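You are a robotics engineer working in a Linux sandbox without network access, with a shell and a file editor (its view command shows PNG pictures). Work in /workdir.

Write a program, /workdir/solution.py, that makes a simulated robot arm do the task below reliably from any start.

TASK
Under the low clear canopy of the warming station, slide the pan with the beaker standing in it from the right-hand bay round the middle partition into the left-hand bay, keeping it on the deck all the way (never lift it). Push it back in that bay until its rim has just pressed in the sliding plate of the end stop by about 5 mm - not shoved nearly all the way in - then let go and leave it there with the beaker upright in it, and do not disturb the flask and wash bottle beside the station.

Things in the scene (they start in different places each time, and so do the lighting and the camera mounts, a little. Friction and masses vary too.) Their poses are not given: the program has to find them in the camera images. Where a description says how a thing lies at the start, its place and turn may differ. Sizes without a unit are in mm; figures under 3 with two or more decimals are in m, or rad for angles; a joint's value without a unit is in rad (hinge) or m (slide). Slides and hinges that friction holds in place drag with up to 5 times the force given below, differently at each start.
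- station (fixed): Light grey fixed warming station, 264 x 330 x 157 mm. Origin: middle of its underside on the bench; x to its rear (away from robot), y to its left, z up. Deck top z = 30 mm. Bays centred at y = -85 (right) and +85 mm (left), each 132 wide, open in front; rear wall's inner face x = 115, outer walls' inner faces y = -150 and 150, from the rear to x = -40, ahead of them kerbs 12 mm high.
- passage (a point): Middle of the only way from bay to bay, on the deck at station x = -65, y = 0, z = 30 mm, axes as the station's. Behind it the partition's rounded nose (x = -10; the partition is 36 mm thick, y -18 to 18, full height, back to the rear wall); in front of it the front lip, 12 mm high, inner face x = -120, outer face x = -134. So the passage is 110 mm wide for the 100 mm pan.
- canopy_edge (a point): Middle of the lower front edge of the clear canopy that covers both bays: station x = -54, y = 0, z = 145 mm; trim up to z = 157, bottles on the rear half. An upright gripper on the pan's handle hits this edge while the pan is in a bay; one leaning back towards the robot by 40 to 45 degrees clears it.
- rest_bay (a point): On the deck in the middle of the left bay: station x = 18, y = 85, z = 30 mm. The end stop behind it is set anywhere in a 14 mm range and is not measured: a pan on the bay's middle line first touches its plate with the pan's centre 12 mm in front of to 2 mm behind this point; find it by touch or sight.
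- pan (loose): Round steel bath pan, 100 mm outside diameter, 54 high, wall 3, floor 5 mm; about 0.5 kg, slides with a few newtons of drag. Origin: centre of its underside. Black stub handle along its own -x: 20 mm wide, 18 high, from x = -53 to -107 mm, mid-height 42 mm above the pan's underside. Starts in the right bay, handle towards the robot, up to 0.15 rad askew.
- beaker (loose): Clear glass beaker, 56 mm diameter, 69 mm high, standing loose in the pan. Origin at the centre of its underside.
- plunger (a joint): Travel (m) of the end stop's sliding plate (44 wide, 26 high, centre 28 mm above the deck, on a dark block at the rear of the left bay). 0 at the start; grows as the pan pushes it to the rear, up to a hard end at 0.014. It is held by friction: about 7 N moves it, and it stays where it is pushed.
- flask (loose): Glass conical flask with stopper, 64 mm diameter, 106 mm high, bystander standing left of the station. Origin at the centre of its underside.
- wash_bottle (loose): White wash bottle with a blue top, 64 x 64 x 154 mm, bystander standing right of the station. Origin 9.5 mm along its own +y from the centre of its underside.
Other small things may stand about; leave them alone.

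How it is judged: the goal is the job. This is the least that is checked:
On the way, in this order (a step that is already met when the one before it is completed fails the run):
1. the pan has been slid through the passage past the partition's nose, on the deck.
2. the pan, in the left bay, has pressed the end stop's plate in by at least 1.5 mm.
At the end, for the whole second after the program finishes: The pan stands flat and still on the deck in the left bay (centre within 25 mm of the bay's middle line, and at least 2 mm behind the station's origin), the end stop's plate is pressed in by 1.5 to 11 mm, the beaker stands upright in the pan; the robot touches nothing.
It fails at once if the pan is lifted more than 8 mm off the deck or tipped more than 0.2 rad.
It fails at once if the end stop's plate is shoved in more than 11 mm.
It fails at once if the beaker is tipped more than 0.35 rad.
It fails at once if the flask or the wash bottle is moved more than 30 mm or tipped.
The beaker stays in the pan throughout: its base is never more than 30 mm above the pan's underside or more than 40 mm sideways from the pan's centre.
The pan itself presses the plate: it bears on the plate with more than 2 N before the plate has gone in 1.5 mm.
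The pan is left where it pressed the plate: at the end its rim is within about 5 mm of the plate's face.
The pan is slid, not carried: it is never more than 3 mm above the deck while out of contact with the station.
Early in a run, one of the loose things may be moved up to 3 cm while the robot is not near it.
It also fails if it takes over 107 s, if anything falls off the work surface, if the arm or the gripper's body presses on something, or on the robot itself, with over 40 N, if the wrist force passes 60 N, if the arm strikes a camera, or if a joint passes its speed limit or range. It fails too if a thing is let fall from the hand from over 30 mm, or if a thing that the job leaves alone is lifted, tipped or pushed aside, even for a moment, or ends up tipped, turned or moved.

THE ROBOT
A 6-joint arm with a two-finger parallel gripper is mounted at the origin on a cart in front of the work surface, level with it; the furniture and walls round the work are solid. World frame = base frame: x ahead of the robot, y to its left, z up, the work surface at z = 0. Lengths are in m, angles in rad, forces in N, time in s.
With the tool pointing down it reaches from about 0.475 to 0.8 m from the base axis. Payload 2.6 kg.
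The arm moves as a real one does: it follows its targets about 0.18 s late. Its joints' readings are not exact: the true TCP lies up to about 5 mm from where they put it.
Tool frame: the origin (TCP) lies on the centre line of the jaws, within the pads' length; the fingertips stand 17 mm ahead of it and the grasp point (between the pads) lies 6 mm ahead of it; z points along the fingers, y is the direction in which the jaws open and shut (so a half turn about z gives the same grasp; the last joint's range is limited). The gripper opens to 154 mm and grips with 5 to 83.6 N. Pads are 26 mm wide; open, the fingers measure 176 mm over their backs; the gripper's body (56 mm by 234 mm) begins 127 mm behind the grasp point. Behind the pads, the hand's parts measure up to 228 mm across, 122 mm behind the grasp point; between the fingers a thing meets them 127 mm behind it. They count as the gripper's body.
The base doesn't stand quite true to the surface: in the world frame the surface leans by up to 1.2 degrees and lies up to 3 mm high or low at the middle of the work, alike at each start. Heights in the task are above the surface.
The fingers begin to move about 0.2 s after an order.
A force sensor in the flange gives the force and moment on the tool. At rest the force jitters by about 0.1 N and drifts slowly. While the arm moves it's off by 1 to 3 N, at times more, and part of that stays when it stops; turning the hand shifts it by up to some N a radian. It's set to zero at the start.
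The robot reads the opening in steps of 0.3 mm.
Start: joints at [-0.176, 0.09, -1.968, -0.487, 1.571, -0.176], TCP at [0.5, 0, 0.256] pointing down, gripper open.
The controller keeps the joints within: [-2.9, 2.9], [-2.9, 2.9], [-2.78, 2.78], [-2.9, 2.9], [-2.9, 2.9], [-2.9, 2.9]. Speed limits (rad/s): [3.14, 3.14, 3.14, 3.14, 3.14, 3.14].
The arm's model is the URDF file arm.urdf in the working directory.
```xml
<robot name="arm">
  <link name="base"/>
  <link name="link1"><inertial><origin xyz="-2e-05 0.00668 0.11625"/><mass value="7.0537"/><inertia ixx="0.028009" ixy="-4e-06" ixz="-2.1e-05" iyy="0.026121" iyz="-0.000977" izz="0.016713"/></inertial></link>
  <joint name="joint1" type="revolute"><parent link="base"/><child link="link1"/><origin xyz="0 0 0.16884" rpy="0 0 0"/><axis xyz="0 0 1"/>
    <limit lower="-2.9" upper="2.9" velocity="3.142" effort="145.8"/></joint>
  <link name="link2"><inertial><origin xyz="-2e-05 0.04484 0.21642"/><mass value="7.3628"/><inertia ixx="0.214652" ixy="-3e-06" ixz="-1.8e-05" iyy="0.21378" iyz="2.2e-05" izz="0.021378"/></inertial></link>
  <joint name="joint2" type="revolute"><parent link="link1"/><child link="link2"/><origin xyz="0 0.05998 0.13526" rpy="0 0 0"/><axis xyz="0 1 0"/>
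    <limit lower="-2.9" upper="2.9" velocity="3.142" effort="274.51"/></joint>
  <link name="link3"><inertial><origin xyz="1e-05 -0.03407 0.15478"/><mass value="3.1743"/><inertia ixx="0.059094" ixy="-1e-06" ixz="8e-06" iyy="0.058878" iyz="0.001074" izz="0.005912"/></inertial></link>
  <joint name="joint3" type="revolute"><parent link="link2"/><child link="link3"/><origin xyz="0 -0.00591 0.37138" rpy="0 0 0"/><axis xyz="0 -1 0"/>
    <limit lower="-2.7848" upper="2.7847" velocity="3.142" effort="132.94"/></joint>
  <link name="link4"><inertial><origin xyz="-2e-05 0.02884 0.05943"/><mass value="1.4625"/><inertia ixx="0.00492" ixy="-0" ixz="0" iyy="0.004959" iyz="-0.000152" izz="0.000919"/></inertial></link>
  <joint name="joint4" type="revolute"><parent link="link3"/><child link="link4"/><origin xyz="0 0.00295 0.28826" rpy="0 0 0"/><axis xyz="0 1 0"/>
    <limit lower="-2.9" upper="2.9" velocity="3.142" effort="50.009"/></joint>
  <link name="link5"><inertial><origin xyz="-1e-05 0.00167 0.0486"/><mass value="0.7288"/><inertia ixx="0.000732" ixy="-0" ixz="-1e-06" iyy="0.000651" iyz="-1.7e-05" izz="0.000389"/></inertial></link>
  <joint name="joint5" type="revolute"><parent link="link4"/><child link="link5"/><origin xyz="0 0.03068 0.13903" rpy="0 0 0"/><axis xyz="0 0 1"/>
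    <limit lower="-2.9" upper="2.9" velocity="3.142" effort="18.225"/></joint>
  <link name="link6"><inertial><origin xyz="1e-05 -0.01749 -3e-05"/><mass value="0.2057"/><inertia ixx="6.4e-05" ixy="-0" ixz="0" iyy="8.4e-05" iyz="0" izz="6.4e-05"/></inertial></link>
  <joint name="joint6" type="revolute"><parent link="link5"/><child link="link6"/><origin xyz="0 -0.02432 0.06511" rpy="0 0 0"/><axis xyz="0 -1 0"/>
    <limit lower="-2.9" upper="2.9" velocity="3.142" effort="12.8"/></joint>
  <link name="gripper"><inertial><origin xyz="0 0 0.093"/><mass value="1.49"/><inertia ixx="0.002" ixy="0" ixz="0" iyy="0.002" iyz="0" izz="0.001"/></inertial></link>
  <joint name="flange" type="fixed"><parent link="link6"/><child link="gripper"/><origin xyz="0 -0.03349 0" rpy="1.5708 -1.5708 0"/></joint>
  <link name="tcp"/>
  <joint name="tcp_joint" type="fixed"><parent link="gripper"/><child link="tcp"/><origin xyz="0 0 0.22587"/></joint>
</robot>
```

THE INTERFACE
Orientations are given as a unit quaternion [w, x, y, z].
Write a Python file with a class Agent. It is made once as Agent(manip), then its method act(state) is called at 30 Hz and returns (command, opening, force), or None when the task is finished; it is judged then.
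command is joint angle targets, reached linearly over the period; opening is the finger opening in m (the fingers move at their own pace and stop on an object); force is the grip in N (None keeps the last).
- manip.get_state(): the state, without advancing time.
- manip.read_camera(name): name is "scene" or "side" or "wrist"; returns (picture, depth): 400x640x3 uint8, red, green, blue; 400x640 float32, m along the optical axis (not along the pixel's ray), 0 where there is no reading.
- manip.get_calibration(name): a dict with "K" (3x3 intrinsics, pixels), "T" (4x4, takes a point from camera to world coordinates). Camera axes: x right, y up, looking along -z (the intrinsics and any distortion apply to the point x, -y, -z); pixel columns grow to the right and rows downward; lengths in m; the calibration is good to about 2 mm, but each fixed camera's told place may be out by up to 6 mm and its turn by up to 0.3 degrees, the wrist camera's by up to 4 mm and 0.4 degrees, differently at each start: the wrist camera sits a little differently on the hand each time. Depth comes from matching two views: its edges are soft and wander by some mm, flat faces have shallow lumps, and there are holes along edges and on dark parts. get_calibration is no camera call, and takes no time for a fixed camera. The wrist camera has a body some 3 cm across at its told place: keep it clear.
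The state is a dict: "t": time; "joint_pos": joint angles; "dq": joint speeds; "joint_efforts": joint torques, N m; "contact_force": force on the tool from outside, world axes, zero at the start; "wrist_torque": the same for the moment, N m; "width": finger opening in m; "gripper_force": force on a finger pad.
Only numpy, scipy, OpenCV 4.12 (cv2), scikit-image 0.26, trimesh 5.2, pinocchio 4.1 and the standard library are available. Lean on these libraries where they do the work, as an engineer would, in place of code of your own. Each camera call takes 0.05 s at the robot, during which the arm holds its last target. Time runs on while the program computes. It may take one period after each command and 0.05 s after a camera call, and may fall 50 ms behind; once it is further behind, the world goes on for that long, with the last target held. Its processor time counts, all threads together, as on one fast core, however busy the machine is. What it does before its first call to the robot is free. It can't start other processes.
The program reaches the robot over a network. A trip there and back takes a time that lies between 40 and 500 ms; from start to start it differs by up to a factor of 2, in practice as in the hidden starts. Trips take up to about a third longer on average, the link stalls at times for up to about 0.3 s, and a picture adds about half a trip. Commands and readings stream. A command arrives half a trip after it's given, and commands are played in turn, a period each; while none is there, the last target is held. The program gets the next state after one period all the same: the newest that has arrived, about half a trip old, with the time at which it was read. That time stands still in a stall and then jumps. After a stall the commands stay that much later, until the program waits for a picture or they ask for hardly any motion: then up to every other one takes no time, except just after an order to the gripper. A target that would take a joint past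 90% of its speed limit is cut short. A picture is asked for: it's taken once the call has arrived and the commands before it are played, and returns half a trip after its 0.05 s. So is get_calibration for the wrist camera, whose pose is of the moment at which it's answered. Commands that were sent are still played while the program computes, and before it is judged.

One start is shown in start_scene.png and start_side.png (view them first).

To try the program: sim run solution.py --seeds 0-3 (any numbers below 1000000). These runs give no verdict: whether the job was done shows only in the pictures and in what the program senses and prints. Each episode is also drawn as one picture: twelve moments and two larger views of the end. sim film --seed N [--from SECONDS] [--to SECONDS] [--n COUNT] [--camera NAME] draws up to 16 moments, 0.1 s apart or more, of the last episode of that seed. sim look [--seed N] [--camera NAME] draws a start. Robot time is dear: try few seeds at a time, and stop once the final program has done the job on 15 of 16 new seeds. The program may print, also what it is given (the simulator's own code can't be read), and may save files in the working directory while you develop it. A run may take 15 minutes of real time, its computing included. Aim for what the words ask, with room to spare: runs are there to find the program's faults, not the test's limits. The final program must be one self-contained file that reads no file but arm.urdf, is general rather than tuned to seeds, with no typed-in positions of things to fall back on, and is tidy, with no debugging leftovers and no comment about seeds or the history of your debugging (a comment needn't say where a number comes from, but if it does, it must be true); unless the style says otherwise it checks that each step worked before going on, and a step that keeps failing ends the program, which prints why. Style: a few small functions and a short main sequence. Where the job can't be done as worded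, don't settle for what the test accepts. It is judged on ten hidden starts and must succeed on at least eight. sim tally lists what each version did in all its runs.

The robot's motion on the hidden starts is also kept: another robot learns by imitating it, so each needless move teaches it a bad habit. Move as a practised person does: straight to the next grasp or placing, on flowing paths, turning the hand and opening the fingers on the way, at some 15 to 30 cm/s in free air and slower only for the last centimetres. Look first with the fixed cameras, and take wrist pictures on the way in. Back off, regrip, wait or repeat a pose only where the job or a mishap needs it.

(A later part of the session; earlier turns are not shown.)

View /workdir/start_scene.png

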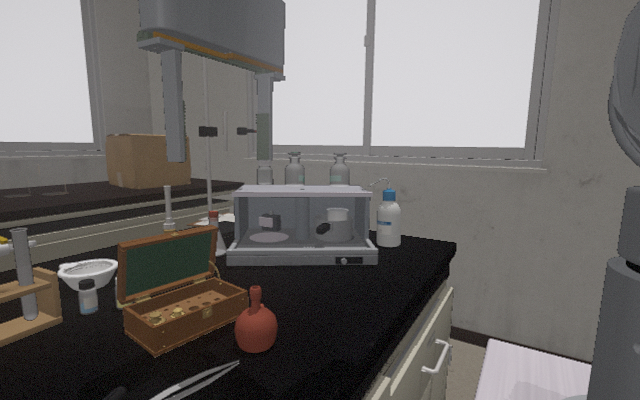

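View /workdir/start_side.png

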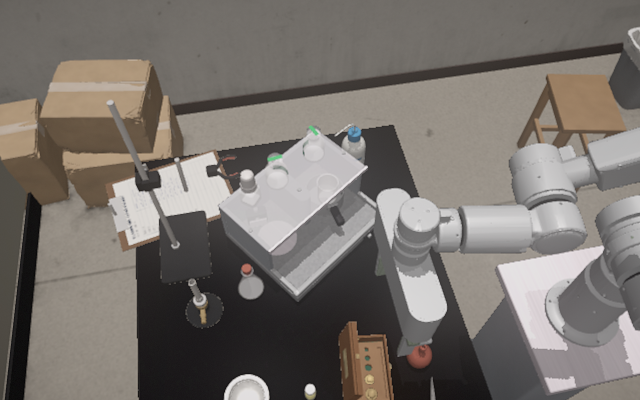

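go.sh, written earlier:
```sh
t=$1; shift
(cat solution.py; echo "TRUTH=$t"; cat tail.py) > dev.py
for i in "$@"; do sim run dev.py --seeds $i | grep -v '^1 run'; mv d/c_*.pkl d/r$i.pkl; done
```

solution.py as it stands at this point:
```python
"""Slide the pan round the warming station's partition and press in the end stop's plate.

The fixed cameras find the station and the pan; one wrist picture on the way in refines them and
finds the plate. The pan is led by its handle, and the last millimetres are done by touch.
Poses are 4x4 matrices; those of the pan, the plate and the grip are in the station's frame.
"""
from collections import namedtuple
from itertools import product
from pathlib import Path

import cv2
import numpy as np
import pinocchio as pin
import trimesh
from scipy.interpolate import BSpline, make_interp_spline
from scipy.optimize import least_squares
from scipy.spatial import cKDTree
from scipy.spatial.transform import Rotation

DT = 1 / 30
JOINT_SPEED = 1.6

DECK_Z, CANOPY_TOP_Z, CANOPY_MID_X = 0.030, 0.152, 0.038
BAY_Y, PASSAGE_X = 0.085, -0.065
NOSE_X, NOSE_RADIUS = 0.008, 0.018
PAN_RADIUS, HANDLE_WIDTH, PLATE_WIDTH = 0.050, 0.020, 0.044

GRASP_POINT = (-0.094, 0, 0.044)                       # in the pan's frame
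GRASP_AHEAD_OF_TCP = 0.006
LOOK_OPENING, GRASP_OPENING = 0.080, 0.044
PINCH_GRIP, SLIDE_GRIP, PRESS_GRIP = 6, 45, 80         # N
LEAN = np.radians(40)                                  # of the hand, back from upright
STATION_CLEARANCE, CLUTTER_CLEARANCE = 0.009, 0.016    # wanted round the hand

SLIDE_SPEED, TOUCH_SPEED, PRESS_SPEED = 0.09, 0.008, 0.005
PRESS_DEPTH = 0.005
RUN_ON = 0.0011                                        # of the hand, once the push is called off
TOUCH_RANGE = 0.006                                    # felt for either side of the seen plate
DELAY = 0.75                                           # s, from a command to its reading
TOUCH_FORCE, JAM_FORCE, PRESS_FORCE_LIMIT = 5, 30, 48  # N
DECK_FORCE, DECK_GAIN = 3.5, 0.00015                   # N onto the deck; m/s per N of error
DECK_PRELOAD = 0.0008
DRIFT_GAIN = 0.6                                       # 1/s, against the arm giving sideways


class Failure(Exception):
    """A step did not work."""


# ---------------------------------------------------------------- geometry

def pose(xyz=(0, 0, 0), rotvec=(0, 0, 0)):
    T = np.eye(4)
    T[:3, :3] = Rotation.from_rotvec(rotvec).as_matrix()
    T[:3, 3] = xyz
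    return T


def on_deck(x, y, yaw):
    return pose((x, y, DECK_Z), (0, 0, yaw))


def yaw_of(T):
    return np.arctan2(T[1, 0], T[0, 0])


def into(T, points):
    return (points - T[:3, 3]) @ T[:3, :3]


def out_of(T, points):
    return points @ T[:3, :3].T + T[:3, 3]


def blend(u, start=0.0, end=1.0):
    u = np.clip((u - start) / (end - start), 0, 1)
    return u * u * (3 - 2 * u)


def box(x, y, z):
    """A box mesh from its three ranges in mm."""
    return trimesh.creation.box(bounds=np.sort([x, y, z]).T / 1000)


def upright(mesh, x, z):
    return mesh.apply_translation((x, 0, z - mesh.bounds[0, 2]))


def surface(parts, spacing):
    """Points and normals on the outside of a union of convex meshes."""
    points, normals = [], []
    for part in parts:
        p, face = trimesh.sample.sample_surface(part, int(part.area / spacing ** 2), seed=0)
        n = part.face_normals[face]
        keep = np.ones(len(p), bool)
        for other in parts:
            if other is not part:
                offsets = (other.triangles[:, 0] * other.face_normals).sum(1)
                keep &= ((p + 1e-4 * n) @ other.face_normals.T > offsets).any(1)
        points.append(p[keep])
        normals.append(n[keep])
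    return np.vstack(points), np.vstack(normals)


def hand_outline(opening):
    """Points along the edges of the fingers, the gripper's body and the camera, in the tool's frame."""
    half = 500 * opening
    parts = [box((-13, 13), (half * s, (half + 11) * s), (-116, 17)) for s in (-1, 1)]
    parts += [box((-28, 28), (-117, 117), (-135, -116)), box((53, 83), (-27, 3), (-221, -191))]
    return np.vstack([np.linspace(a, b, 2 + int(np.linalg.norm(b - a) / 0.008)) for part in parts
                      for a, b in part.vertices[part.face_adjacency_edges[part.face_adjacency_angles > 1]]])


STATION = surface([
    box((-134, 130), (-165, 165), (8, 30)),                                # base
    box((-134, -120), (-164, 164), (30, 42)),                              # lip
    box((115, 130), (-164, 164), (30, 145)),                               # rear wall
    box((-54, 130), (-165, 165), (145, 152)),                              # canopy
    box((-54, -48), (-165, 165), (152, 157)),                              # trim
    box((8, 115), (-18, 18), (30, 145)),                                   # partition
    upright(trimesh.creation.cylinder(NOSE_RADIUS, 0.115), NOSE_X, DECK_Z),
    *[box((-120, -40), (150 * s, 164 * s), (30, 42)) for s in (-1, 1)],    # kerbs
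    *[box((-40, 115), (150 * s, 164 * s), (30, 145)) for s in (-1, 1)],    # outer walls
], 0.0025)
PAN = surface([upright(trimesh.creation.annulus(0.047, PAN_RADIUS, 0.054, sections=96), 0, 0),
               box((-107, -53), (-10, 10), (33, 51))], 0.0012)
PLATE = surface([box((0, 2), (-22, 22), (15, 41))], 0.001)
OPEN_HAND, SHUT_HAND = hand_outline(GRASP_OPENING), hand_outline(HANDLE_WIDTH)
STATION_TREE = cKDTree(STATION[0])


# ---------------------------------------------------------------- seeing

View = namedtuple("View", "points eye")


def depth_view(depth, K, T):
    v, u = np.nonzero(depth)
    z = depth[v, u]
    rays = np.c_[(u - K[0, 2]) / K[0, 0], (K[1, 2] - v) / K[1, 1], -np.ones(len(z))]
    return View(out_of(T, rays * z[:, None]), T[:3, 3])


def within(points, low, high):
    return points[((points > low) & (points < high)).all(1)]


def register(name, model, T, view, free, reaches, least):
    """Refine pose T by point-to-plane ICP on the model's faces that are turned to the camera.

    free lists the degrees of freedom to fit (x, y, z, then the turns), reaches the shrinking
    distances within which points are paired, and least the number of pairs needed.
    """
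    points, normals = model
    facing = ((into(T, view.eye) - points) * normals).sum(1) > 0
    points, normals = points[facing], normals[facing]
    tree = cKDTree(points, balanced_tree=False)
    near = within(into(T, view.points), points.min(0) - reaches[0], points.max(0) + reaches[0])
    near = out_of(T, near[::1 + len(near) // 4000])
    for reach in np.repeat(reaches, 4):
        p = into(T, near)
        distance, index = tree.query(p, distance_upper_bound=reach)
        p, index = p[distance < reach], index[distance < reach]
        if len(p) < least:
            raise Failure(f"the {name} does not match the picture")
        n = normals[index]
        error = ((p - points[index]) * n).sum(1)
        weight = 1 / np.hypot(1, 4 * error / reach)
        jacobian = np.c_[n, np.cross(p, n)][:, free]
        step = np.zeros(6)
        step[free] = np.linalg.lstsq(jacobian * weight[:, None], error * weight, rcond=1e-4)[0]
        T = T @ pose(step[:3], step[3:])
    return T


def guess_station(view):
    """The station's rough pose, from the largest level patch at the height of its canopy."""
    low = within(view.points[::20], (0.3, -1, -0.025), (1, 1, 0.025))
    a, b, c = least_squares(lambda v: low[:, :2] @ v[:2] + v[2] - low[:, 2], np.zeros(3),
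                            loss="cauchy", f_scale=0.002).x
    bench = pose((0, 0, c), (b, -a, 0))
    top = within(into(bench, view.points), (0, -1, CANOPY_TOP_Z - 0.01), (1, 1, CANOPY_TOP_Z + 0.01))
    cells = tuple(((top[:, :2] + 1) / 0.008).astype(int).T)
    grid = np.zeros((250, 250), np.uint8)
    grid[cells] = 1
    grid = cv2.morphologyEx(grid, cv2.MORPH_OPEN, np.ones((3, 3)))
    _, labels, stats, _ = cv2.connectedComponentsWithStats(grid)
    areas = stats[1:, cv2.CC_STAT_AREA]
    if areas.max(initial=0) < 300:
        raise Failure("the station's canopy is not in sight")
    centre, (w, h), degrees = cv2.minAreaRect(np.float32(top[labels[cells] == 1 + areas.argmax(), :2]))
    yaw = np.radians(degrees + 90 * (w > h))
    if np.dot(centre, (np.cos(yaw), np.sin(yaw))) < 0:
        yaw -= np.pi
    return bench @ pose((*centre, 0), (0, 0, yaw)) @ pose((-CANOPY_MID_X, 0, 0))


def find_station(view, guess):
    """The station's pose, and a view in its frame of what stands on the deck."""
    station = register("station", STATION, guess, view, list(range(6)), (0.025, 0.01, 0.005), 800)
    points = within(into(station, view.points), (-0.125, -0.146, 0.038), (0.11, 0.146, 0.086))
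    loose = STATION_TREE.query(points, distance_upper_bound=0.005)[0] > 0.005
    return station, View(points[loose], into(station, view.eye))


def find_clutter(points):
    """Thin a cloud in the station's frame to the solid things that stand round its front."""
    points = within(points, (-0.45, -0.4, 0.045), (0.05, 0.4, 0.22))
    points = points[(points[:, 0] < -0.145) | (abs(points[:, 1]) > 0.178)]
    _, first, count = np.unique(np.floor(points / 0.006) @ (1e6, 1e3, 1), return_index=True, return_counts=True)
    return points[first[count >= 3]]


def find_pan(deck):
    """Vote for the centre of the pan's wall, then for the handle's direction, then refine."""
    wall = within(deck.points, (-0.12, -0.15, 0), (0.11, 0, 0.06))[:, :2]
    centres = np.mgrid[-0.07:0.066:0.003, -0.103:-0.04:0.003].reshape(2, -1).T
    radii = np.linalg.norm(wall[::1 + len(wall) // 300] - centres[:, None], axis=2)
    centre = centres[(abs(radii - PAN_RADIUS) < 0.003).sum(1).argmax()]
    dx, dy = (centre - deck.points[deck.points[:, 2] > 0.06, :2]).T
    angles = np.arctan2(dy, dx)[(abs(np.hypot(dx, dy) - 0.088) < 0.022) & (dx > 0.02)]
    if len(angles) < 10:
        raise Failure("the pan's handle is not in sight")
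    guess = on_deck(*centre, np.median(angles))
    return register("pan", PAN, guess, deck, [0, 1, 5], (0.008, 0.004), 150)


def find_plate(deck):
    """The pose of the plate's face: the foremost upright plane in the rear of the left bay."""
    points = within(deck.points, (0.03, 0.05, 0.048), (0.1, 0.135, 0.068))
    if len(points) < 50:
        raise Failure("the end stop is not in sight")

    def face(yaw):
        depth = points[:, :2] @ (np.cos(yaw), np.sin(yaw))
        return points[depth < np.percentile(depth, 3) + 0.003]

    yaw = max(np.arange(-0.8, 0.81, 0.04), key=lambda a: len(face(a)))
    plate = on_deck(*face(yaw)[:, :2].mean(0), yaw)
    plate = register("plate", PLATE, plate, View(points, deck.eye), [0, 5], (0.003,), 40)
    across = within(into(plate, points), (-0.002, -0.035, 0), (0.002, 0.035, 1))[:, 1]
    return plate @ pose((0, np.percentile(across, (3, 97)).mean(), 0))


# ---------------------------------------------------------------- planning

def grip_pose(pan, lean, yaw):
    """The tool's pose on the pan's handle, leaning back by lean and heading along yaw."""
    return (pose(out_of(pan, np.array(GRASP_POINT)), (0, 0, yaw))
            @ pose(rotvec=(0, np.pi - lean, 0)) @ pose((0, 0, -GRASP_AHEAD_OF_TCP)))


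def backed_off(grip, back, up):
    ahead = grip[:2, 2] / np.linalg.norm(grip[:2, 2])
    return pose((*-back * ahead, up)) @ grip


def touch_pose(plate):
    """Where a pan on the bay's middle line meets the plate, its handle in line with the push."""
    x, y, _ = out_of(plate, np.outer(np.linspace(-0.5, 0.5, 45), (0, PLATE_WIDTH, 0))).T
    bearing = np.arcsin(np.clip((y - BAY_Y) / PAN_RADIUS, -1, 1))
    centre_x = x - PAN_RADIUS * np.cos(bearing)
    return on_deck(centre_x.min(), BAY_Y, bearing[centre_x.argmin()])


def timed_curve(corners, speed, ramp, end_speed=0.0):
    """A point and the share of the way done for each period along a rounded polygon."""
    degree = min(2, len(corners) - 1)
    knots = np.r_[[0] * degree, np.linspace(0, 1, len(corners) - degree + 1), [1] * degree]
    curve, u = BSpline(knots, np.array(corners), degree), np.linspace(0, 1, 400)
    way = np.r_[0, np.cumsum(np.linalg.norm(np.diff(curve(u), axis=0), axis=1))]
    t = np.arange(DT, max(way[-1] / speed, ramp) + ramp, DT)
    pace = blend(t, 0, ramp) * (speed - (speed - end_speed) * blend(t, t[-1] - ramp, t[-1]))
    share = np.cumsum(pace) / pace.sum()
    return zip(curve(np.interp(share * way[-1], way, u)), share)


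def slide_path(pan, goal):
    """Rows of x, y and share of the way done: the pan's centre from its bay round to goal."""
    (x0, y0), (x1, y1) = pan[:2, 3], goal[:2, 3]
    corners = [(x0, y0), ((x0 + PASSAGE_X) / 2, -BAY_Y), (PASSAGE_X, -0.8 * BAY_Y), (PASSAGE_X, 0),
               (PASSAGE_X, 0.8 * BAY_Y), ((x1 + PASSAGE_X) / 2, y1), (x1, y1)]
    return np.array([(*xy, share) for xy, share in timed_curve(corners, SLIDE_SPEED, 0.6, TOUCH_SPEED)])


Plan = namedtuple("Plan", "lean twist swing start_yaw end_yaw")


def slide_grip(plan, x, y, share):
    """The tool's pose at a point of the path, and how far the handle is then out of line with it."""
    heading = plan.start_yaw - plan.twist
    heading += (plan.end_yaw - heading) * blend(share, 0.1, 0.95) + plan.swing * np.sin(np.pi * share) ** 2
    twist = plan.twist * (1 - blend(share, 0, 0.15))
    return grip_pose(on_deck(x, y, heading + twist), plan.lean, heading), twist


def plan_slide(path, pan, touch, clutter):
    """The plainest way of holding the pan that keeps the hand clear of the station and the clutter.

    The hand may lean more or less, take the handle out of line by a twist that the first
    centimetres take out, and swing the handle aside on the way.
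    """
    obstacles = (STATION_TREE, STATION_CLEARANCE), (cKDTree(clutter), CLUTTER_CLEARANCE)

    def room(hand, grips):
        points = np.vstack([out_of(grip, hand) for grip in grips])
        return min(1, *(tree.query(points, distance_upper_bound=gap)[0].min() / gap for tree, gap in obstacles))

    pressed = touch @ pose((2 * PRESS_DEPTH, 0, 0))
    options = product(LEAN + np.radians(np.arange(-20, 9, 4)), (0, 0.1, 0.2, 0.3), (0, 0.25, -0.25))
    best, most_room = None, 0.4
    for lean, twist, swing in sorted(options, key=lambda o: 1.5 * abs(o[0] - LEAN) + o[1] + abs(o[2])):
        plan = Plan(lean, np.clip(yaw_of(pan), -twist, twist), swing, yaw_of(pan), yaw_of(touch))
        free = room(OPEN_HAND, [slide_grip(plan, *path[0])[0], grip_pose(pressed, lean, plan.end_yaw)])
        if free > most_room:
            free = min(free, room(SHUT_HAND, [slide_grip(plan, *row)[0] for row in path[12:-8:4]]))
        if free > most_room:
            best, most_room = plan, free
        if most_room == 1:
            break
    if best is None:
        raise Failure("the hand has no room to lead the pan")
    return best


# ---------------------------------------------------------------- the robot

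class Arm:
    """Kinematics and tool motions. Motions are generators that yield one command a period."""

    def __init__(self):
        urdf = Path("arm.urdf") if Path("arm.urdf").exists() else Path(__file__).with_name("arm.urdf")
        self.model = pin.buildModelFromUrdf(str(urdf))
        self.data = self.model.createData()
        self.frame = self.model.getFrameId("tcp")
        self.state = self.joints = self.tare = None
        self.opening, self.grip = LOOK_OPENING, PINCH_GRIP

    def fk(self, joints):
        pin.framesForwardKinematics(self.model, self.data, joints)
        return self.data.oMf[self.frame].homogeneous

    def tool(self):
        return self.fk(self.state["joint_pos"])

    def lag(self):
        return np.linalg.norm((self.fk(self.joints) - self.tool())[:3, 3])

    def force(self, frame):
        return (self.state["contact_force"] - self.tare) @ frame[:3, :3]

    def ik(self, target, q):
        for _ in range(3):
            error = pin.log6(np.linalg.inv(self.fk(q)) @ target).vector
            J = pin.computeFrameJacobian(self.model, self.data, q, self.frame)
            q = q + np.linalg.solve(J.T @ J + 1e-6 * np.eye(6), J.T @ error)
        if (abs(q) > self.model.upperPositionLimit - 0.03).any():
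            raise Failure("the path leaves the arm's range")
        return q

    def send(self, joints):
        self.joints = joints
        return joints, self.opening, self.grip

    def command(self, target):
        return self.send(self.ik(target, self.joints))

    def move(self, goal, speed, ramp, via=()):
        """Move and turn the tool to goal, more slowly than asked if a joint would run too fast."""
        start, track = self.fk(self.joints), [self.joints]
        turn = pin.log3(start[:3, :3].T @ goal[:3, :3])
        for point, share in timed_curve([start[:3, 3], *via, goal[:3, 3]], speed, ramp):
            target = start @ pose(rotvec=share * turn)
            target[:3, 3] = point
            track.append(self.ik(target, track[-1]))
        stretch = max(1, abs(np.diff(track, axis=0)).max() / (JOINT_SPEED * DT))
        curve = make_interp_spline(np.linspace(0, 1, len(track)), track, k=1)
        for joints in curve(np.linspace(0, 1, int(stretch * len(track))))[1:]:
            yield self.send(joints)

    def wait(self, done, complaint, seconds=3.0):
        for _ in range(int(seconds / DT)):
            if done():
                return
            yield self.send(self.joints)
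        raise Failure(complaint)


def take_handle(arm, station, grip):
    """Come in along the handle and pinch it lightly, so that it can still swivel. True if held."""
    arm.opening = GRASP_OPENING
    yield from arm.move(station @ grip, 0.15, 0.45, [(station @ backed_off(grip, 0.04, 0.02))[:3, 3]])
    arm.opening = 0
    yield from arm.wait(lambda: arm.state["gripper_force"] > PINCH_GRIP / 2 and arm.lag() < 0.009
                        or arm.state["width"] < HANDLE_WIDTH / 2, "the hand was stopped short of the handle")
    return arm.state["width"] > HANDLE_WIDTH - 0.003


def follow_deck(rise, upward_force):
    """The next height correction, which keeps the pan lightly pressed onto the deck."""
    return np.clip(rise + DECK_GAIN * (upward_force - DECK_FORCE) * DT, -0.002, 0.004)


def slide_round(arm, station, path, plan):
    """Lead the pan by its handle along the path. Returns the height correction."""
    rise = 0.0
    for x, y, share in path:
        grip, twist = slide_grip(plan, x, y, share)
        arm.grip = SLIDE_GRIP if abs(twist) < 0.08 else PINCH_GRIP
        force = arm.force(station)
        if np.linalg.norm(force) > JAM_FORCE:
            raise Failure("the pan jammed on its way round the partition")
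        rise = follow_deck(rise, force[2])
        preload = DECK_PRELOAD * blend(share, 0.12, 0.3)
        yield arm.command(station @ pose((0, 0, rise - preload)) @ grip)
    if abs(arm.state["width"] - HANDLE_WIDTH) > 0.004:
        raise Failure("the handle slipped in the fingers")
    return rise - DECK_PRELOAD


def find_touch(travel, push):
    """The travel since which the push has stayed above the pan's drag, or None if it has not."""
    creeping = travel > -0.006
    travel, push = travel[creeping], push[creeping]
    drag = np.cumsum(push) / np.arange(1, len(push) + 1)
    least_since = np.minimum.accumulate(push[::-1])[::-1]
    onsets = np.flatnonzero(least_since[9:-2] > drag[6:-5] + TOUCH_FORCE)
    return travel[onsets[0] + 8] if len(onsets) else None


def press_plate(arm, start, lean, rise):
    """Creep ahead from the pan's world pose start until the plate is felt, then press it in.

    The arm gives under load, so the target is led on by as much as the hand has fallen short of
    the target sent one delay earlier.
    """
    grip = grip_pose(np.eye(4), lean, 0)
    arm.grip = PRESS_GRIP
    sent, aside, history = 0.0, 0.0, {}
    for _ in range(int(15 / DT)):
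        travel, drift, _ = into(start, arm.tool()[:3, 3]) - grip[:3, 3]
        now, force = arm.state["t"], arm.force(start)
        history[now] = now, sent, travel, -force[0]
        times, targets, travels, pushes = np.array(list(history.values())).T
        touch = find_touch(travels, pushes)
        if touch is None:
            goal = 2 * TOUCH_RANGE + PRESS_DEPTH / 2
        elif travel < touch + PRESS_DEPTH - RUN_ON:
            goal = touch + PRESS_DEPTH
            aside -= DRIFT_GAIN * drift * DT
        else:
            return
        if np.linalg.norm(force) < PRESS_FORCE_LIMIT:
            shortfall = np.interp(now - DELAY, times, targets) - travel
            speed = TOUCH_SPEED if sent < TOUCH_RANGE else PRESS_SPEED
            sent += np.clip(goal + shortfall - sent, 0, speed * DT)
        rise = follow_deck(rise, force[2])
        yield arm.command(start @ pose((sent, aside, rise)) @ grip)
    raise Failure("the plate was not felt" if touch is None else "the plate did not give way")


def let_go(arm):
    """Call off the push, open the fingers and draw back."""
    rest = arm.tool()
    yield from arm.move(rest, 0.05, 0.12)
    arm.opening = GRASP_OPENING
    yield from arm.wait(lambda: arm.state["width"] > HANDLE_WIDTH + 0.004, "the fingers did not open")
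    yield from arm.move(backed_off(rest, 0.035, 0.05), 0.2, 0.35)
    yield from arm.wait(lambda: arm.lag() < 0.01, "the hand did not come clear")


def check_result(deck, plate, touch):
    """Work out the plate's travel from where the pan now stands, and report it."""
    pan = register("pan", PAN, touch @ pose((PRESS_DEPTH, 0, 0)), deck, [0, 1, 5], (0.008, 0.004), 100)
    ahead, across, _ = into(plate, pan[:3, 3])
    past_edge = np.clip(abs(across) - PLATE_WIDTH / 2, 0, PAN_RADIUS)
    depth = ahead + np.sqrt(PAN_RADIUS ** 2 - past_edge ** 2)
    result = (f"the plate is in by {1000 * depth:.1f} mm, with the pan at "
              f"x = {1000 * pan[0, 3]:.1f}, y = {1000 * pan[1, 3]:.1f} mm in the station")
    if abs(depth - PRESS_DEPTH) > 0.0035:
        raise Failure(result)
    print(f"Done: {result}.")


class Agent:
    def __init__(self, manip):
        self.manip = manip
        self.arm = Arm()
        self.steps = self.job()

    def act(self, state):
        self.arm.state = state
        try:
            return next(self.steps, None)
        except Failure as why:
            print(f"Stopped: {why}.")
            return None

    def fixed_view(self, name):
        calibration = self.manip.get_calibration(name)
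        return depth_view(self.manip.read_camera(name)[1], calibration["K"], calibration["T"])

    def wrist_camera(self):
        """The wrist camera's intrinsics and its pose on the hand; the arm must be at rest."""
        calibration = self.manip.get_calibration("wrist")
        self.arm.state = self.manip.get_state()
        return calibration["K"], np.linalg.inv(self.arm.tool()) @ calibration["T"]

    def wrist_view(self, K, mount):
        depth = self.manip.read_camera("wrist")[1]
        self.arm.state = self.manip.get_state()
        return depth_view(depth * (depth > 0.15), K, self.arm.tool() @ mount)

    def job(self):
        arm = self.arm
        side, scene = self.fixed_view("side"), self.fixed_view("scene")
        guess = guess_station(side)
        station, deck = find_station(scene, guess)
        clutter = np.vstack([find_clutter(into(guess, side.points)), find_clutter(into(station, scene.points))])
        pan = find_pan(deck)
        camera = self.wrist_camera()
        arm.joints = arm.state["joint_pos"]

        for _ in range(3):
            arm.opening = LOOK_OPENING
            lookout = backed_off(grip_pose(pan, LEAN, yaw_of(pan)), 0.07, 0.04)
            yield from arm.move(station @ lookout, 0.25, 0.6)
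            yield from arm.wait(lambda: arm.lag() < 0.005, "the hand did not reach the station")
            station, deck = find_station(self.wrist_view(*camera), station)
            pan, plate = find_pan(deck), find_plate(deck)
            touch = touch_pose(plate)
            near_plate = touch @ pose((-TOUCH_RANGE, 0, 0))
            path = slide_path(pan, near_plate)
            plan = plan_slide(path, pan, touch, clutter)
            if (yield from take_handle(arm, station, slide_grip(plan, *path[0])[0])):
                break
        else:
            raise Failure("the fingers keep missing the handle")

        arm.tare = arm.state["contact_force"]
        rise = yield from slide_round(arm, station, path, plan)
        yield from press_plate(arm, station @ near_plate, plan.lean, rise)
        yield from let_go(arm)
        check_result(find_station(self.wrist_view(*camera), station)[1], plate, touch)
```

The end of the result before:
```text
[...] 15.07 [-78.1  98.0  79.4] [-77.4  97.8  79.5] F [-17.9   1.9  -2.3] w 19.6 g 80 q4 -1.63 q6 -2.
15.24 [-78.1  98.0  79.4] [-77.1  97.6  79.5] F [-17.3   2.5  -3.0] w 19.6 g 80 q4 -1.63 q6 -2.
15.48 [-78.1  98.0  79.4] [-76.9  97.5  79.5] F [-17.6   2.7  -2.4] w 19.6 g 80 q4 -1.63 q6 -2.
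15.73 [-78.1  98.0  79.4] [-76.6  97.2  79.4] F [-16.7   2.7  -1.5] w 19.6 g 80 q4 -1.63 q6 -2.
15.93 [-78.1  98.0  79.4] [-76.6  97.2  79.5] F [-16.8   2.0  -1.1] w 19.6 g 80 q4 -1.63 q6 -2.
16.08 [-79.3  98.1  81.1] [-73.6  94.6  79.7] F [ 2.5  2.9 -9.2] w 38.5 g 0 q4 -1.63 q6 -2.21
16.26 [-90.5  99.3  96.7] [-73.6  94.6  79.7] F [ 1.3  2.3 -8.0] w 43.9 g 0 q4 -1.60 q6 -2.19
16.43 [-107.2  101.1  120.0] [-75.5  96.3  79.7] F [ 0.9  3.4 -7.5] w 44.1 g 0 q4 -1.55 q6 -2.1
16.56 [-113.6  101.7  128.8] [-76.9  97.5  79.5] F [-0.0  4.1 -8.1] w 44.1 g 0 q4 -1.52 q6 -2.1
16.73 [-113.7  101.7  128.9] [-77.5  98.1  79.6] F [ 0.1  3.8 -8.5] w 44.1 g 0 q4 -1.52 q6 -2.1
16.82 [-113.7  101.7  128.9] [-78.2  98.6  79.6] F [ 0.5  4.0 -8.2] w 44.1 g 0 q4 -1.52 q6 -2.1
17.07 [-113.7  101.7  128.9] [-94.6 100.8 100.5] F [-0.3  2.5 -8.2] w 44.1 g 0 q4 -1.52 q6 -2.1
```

```bash
cd /workdir; sed -i 's/RUN_ON = 0.0011/RUN_ON = 0.0018/' solution.py; sim run solution.py --seeds 200-207 | grep -v printed:
```

```text
seed 200: ran (18.15 s, 0.28 s of it while the program computed)
  peaks (forces smoothed over 0.04 s; joint_speed as a share of its limit): {'wrist_N': 21.94, 'joint_speed': 0.48}
    Done: the plate is in by 6.0 mm, with the pan at x = 12.7, y = 85.3 mm in the station.
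seed 201: ran (18.31 s, 0.27 s of it while the program computed)
  peaks (forces smoothed over 0.04 s; joint_speed as a share of its limit): {'wrist_N': 15.3, 'joint_speed': 0.48}
    Done: the plate is in by 6.8 mm, with the pan at x = 14.8, y = 85.6 mm in the station.
seed 202: ran (20.48 s, 0.42 s of it while the program computed)
  peaks (forces smoothed over 0.04 s; joint_speed as a share of its limit): {'wrist_N': 21.81, 'joint_speed': 0.48}
    Done: the plate is in by 7.3 mm, with the pan at x = 9.6, y = 84.2 mm in the station.
seed 203: ran (17.33 s, 0.37 s of it while the program computed)
  peaks (forces smoothed over 0.04 s; joint_speed as a share of its limit): {'wrist_N': 20.59, 'joint_speed': 0.4}
    Done: the plate is in by 5.8 mm, with the pan at x = 9.0, y = 87.7 mm in the station.
seed 204: ran (18.47 s, 0.43 s of it while the program computed)
  peaks (forces smoothed over 0.04 s; joint_speed as a share of its limit): {'wrist_N': 18.99, 'joint_speed': 0.43}
    Done: the plate is in by 6.7 mm, with the pan at x = 5.5, y = 86.0 mm in the station.
seed 205: ran (19.73 s, 0.26 s of it while the program computed)
  peaks (forces smoothed over 0.04 s; joint_speed as a share of its limit): {'wrist_N': 22.44, 'joint_speed': 0.48}
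    Done: the plate is in by 6.8 mm, with the pan at x = 11.6, y = 87.9 mm in the station.
seed 206: ran (20.18 s, 0.4 s of it while the program computed)
  peaks (forces smoothed over 0.04 s; joint_speed as a share of its limit): {'wrist_N': 22.57, 'joint_speed': 0.48}
    Done: the plate is in by 7.3 mm, with the pan at x = 19.2, y = 88.6 mm in the station.
seed 207: ran (19.35 s, 0.27 s of it while the program computed)
  peaks (forces smoothed over 0.04 s; joint_speed as a share of its limit): {'wrist_N': 22.04, 'joint_speed': 0.49}
    Done: the plate is in by 6.2 mm, with the pan at x = 16.9, y = 87.4 mm in the station.
seed 200 drawn, picture: /workdir/pics/film_40_200.png
seed 201 drawn, picture: /workdir/pics/film_40_201.png
seed 202 drawn, picture: /workdir/pics/film_40_202.png
seed 203 drawn, picture: /workdir/pics/film_40_203.png
seed 204 drawn, picture: /workdir/pics/film_40_204.png
seed 205 drawn, picture: /workdir/pics/film_40_205.png
seed 206 drawn, picture: /workdir/pics/film_40_206.png
seed 207 drawn, picture: /workdir/pics/film_40_207.png
8 run
```

```bash
cd /workdir; sim run solution.py --seeds 208-215 | grep -v -e printed: -e drawn; python3 - <<'E'
import cv2,glob,numpy as np
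I=[cv2.imread(glob.glob(f'pics/film_*_{s}.png')[0]) for s in range(200,216)]
g=lambda L:np.vstack([np.hstack(L[i:i+4]) for i in range(0,16,4)])
cv2.imwrite('pics/a.png',g([i[675:1000,60:560] for i in I]))
cv2.imwrite('pics/b.png',g([cv2.resize(i[765:1125,740:1080],None,fx=1.35,fy=1.35) for i in I]))
E
```

View /workdir/pics/a.png

View /workdir/pics/b.png

```text
seed 208: ran (20.37 s, 0.3 s of it while the program computed)
  peaks (forces smoothed over 0.04 s; joint_speed as a share of its limit): {'wrist_N': 22.75, 'joint_speed': 0.48}
    Done: the plate is in by 6.5 mm, with the pan at x = 19.9, y = 93.5 mm in the station.
seed 209: ran (19.75 s, 0.31 s of it while the program computed)
  peaks (forces smoothed over 0.04 s; joint_speed as a share of its limit): {'wrist_N': 23.93, 'joint_speed': 0.48}
    Done: the plate is in by 5.4 mm, with the pan at x = 7.7, y = 92.1 mm in the station.
seed 210: ran (20.37 s, 0.31 s of it while the program computed)
  peaks (forces smoothed over 0.04 s; joint_speed as a share of its limit): {'wrist_N': 21.53, 'joint_speed': 0.49}
    Done: the plate is in by 6.3 mm, with the pan at x = 5.8, y = 88.1 mm in the station.
seed 211: ran (17.75 s, 0.3 s of it while the program computed)
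  peaks (forces smoothed over 0.04 s; joint_speed as a share of its limit): {'wrist_N': 21.15, 'joint_speed': 0.48}
    Done: the plate is in by 6.5 mm, with the pan at x = 9.6, y = 87.0 mm in the station.
seed 212: ran (18.18 s, 0.27 s of it while the program computed)
  peaks (forces smoothed over 0.04 s; joint_speed as a share of its limit): {'wrist_N': 21.46, 'joint_speed': 0.47}
    Done: the plate is in by 5.8 mm, with the pan at x = 6.9, y = 86.4 mm in the station.
seed 213: ran (19.49 s, 0.28 s of it while the program computed)
  peaks (forces smoothed over 0.04 s; joint_speed as a share of its limit): {'wrist_N': 15.19, 'joint_speed': 0.47}
    Done: the plate is in by 6.6 mm, with the pan at x = 11.4, y = 87.7 mm in the station.
seed 214: ran (17.9 s, 0.3 s of it while the program computed)
  peaks (forces smoothed over 0.04 s; joint_speed as a share of its limit): {'wrist_N': 22.43, 'joint_speed': 0.48}
    Done: the plate is in by 6.1 mm, with the pan at x = 12.4, y = 89.0 mm in the station.
seed 215: ran (18.87 s, 0.32 s of it while the program computed)
  peaks (forces smoothed over 0.04 s; joint_speed as a share of its limit): {'wrist_N': 20.15, 'joint_speed': 0.5}
    Done: the plate is in by 6.8 mm, with the pan at x = 12.8, y = 87.4 mm in the station.
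8 run
```

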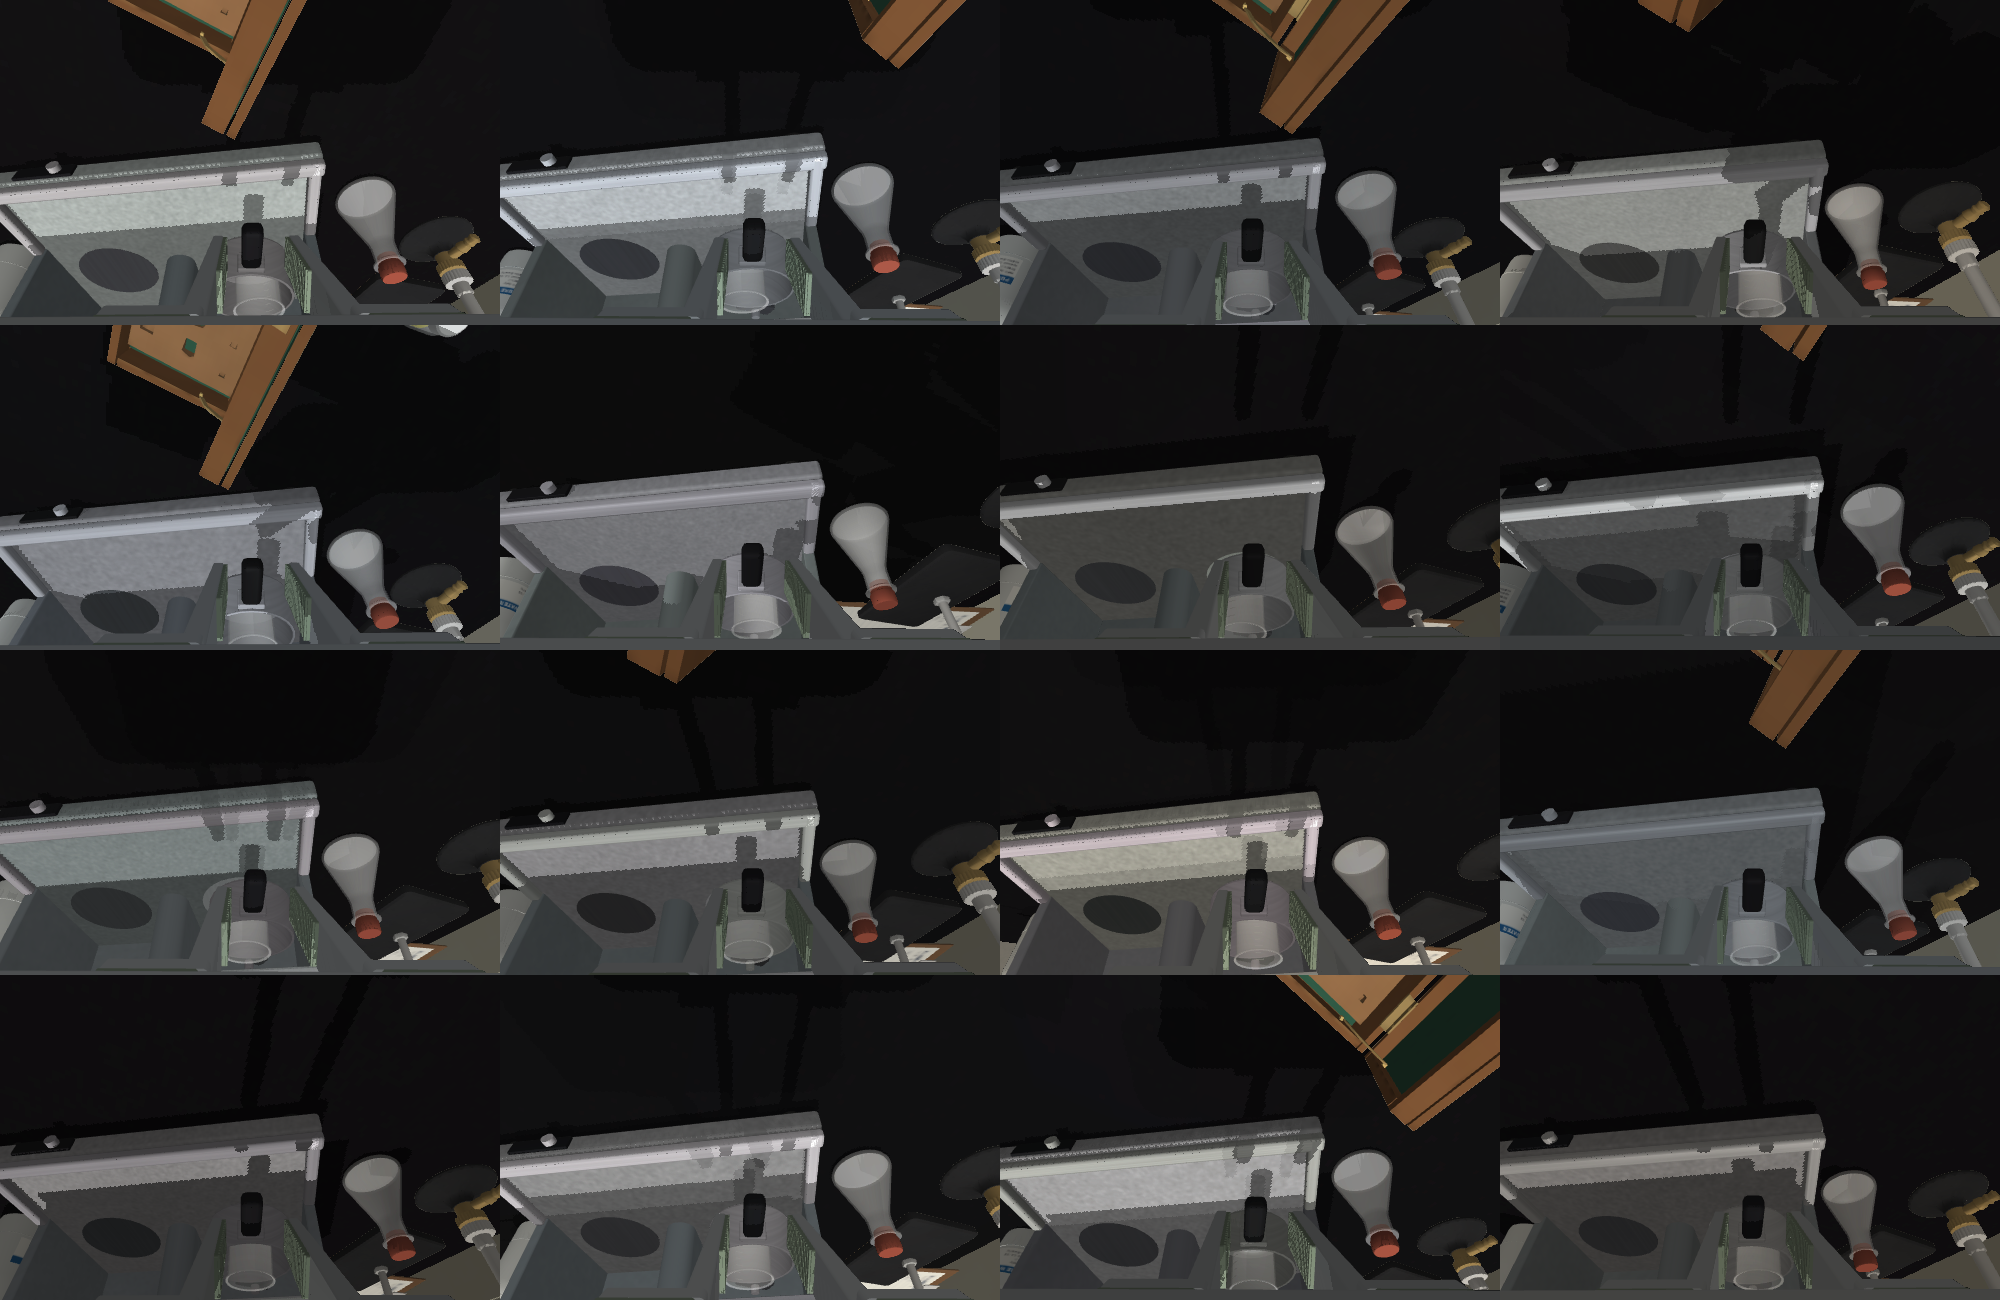

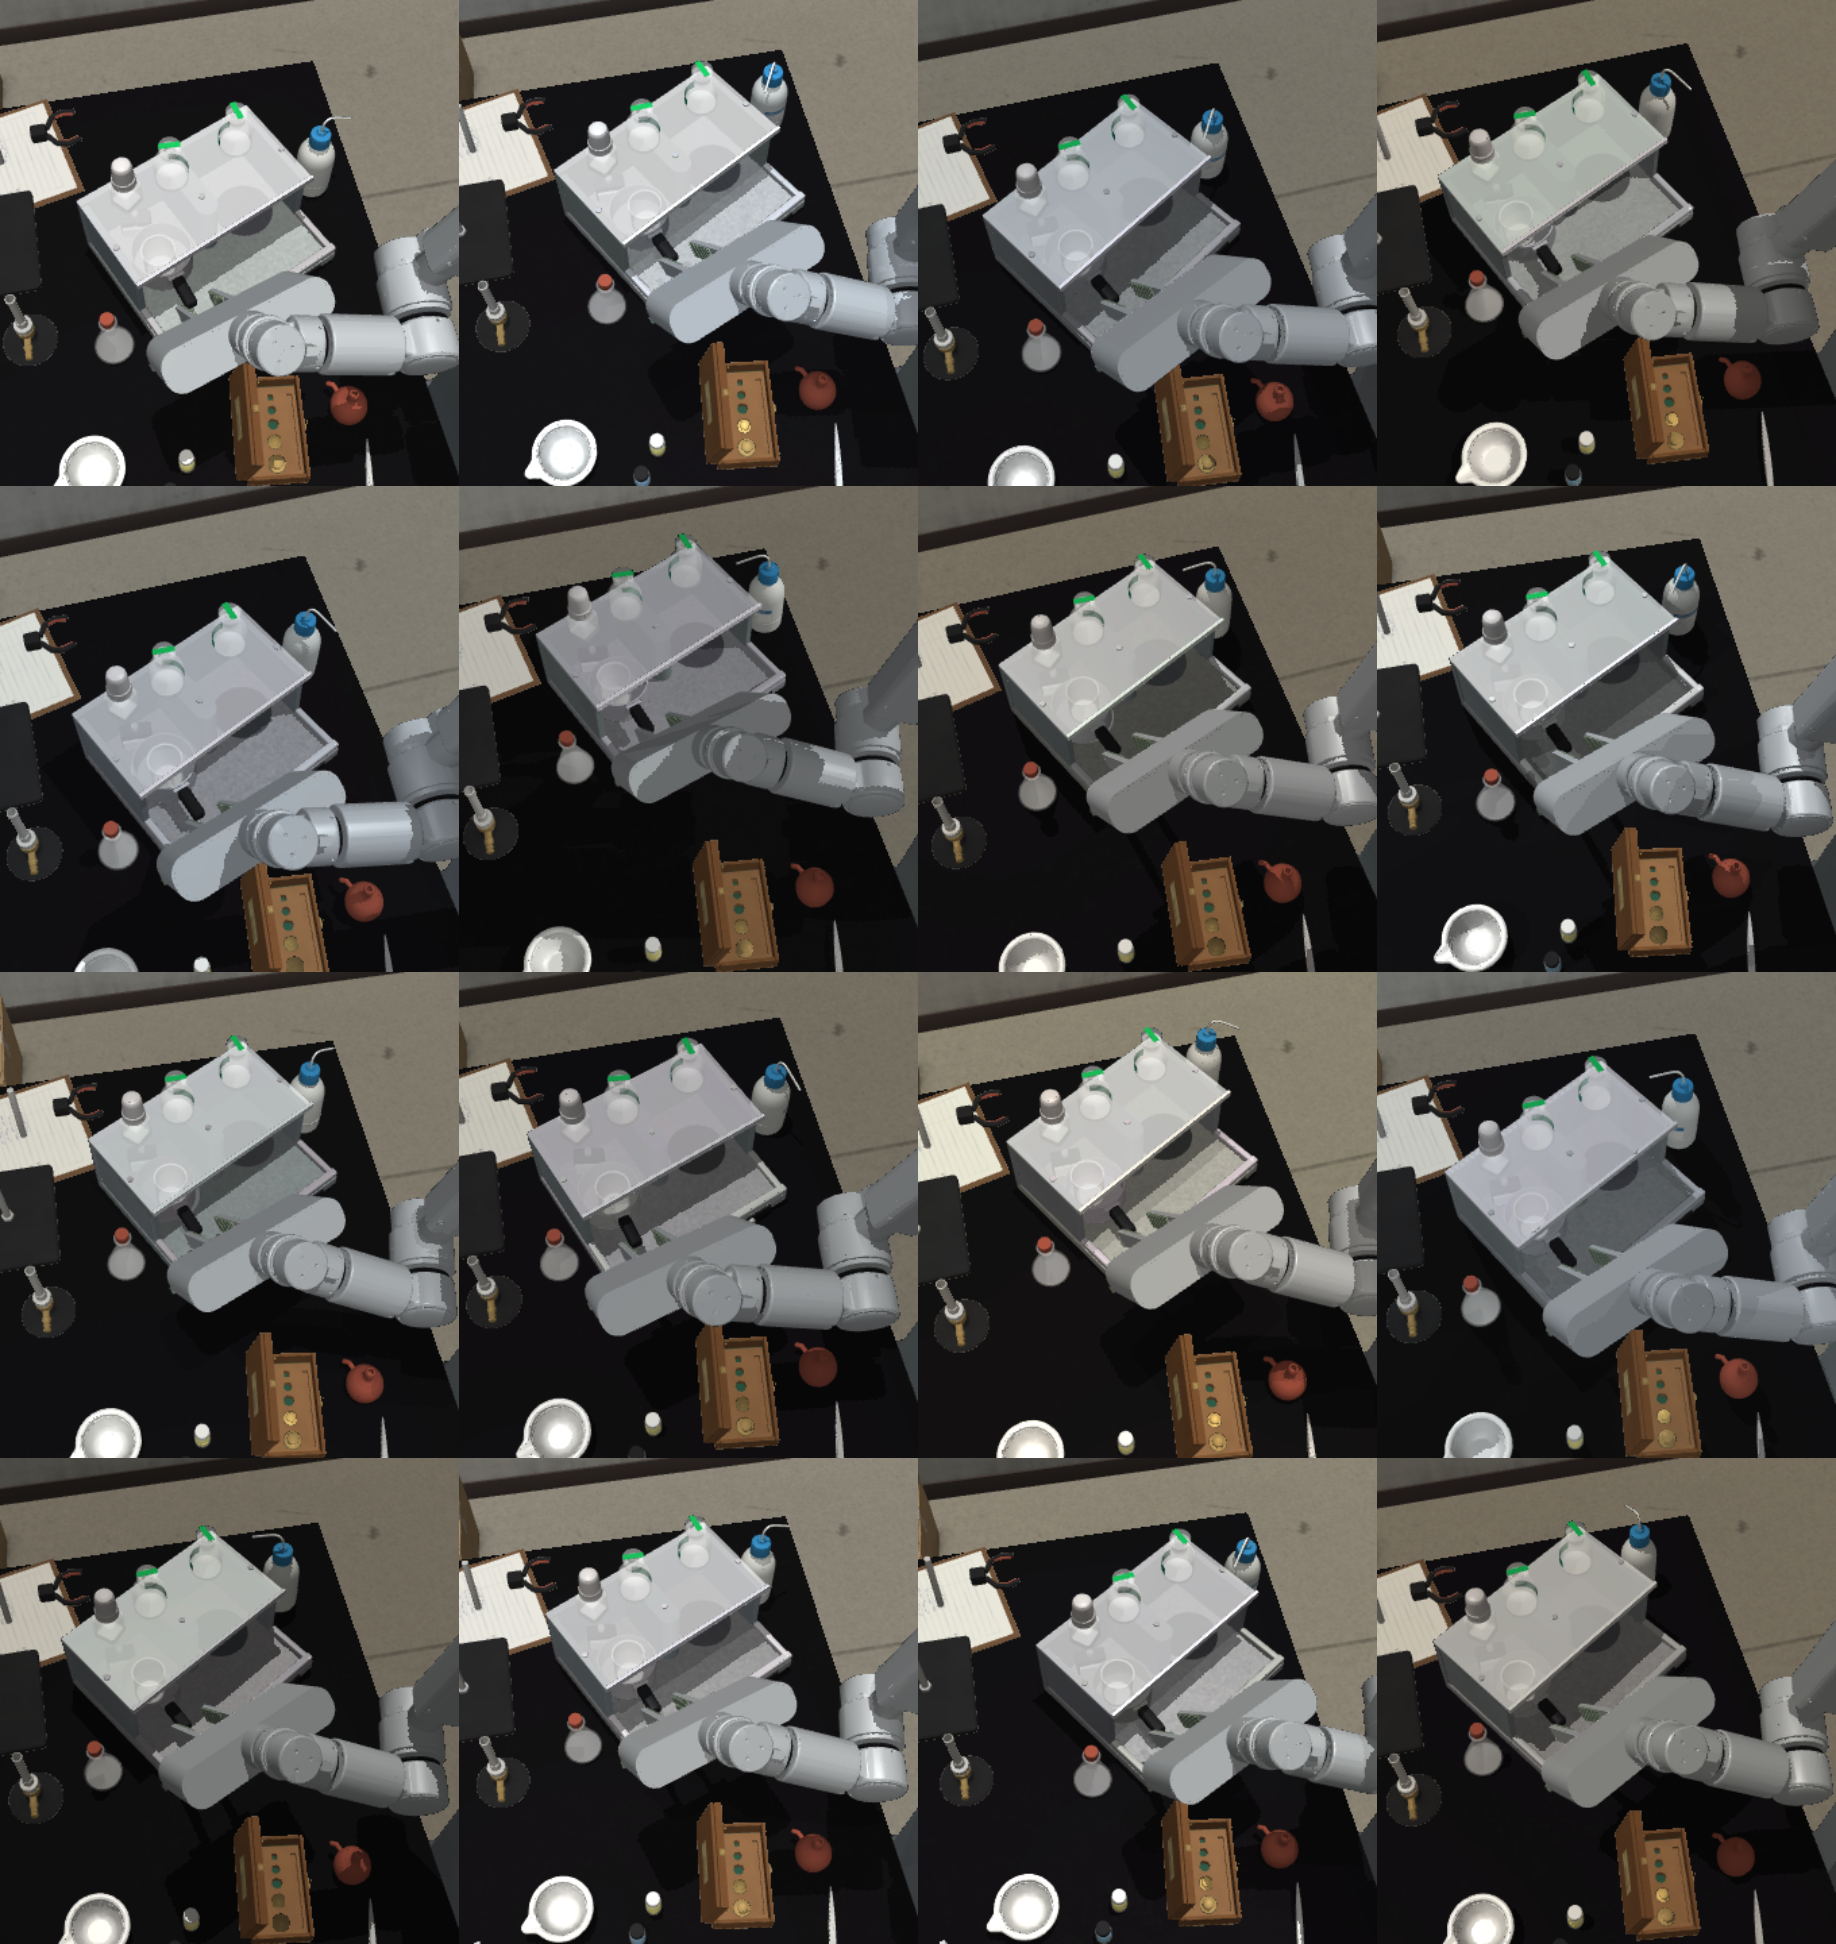

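```bash
cd /workdir; rm -rf d __pycache__ cap.py cap2.py dev.py go.sh j.py lg.py per.py sm.py tail.py u.py v.py; sim tally | tail -8; ls; tail -36 solution.py
```

```text
version 3, dev.py: 1 runs, on seeds 0; peak wrist force 22 N, highest fall 0 mm, largest shift of a thing to be left alone 0 mm
version 4, dev.py: 3 runs, on seeds 0,3,5; peak wrist force 29 N, highest fall 0 mm, largest shift of a thing to be left alone 0 mm
version 5, dev.py: 4 runs, on seeds 1-2,4-5; peak wrist force 26 N, highest fall 0 mm, largest shift of a thing to be left alone 0 mm
version 6, dev.py: 5 runs, on seeds 5-9; peak wrist force 26 N, highest fall 0 mm, largest shift of a thing to be left alone 0 mm
version 7, solution.py: 4 runs, on seeds 100-103; peak wrist force 24 N, highest fall 0 mm, largest shift of a thing to be left alone 0 mm
version 8, dev.py: 3 runs, on seeds 100-102; peak wrist force 24 N, highest fall 0 mm, largest shift of a thing to be left alone 0 mm
version 9, dev.py: 2 runs, on seeds 100-101; peak wrist force 24 N, highest fall 0 mm, largest shift of a thing to be left alone 0 mm
version 10, solution.py as it stands: 16 runs, on seeds 200-215; peak wrist force 24 N, highest fall 0 mm, largest shift of a thing to be left alone 0 mm
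arm.urdf
pics
solution.py
start_scene.png
start_side.png
    def wrist_view(self, K, mount):
        depth = self.manip.read_camera("wrist")[1]
        self.arm.state = self.manip.get_state()
        return depth_view(depth * (depth > 0.15), K, self.arm.tool() @ mount)

    def job(self):
        arm = self.arm
        side, scene = self.fixed_view("side"), self.fixed_view("scene")
        guess = guess_station(side)
        station, deck = find_station(scene, guess)
        clutter = np.vstack([find_clutter(into(guess, side.points)), find_clutter(into(station, scene.points))])
        pan = find_pan(deck)
        camera = self.wrist_camera()
        arm.joints = arm.state["joint_pos"]

        for _ in range(3):
            arm.opening = LOOK_OPENING
            lookout = backed_off(grip_pose(pan, LEAN, yaw_of(pan)), 0.07, 0.04)
            yield from arm.move(station @ lookout, 0.25, 0.6)
            yield from arm.wait(lambda: arm.lag() < 0.005, "the hand did not reach the station")
            station, deck = find_station(self.wrist_view(*camera), station)
            pan, plate = find_pan(deck), find_plate(deck)
            touch = touch_pose(plate)
            near_plate = touch @ pose((-TOUCH_RANGE, 0, 0))
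            path = slide_path(pan, near_plate)
            plan = plan_slide(path, pan, touch, clutter)
            if (yield from take_handle(arm, station, slide_grip(plan, *path[0])[0])):
                break
        else:
            raise Failure("the fingers keep missing the handle")

        arm.tare = arm.state["contact_force"]
        rise = yield from slide_round(arm, station, path, plan)
        yield from press_plate(arm, station @ near_plate, plan.lean, rise)
        yield from let_go(arm)
        check_result(find_station(self.wrist_view(*camera), station)[1], plate, touch)
```

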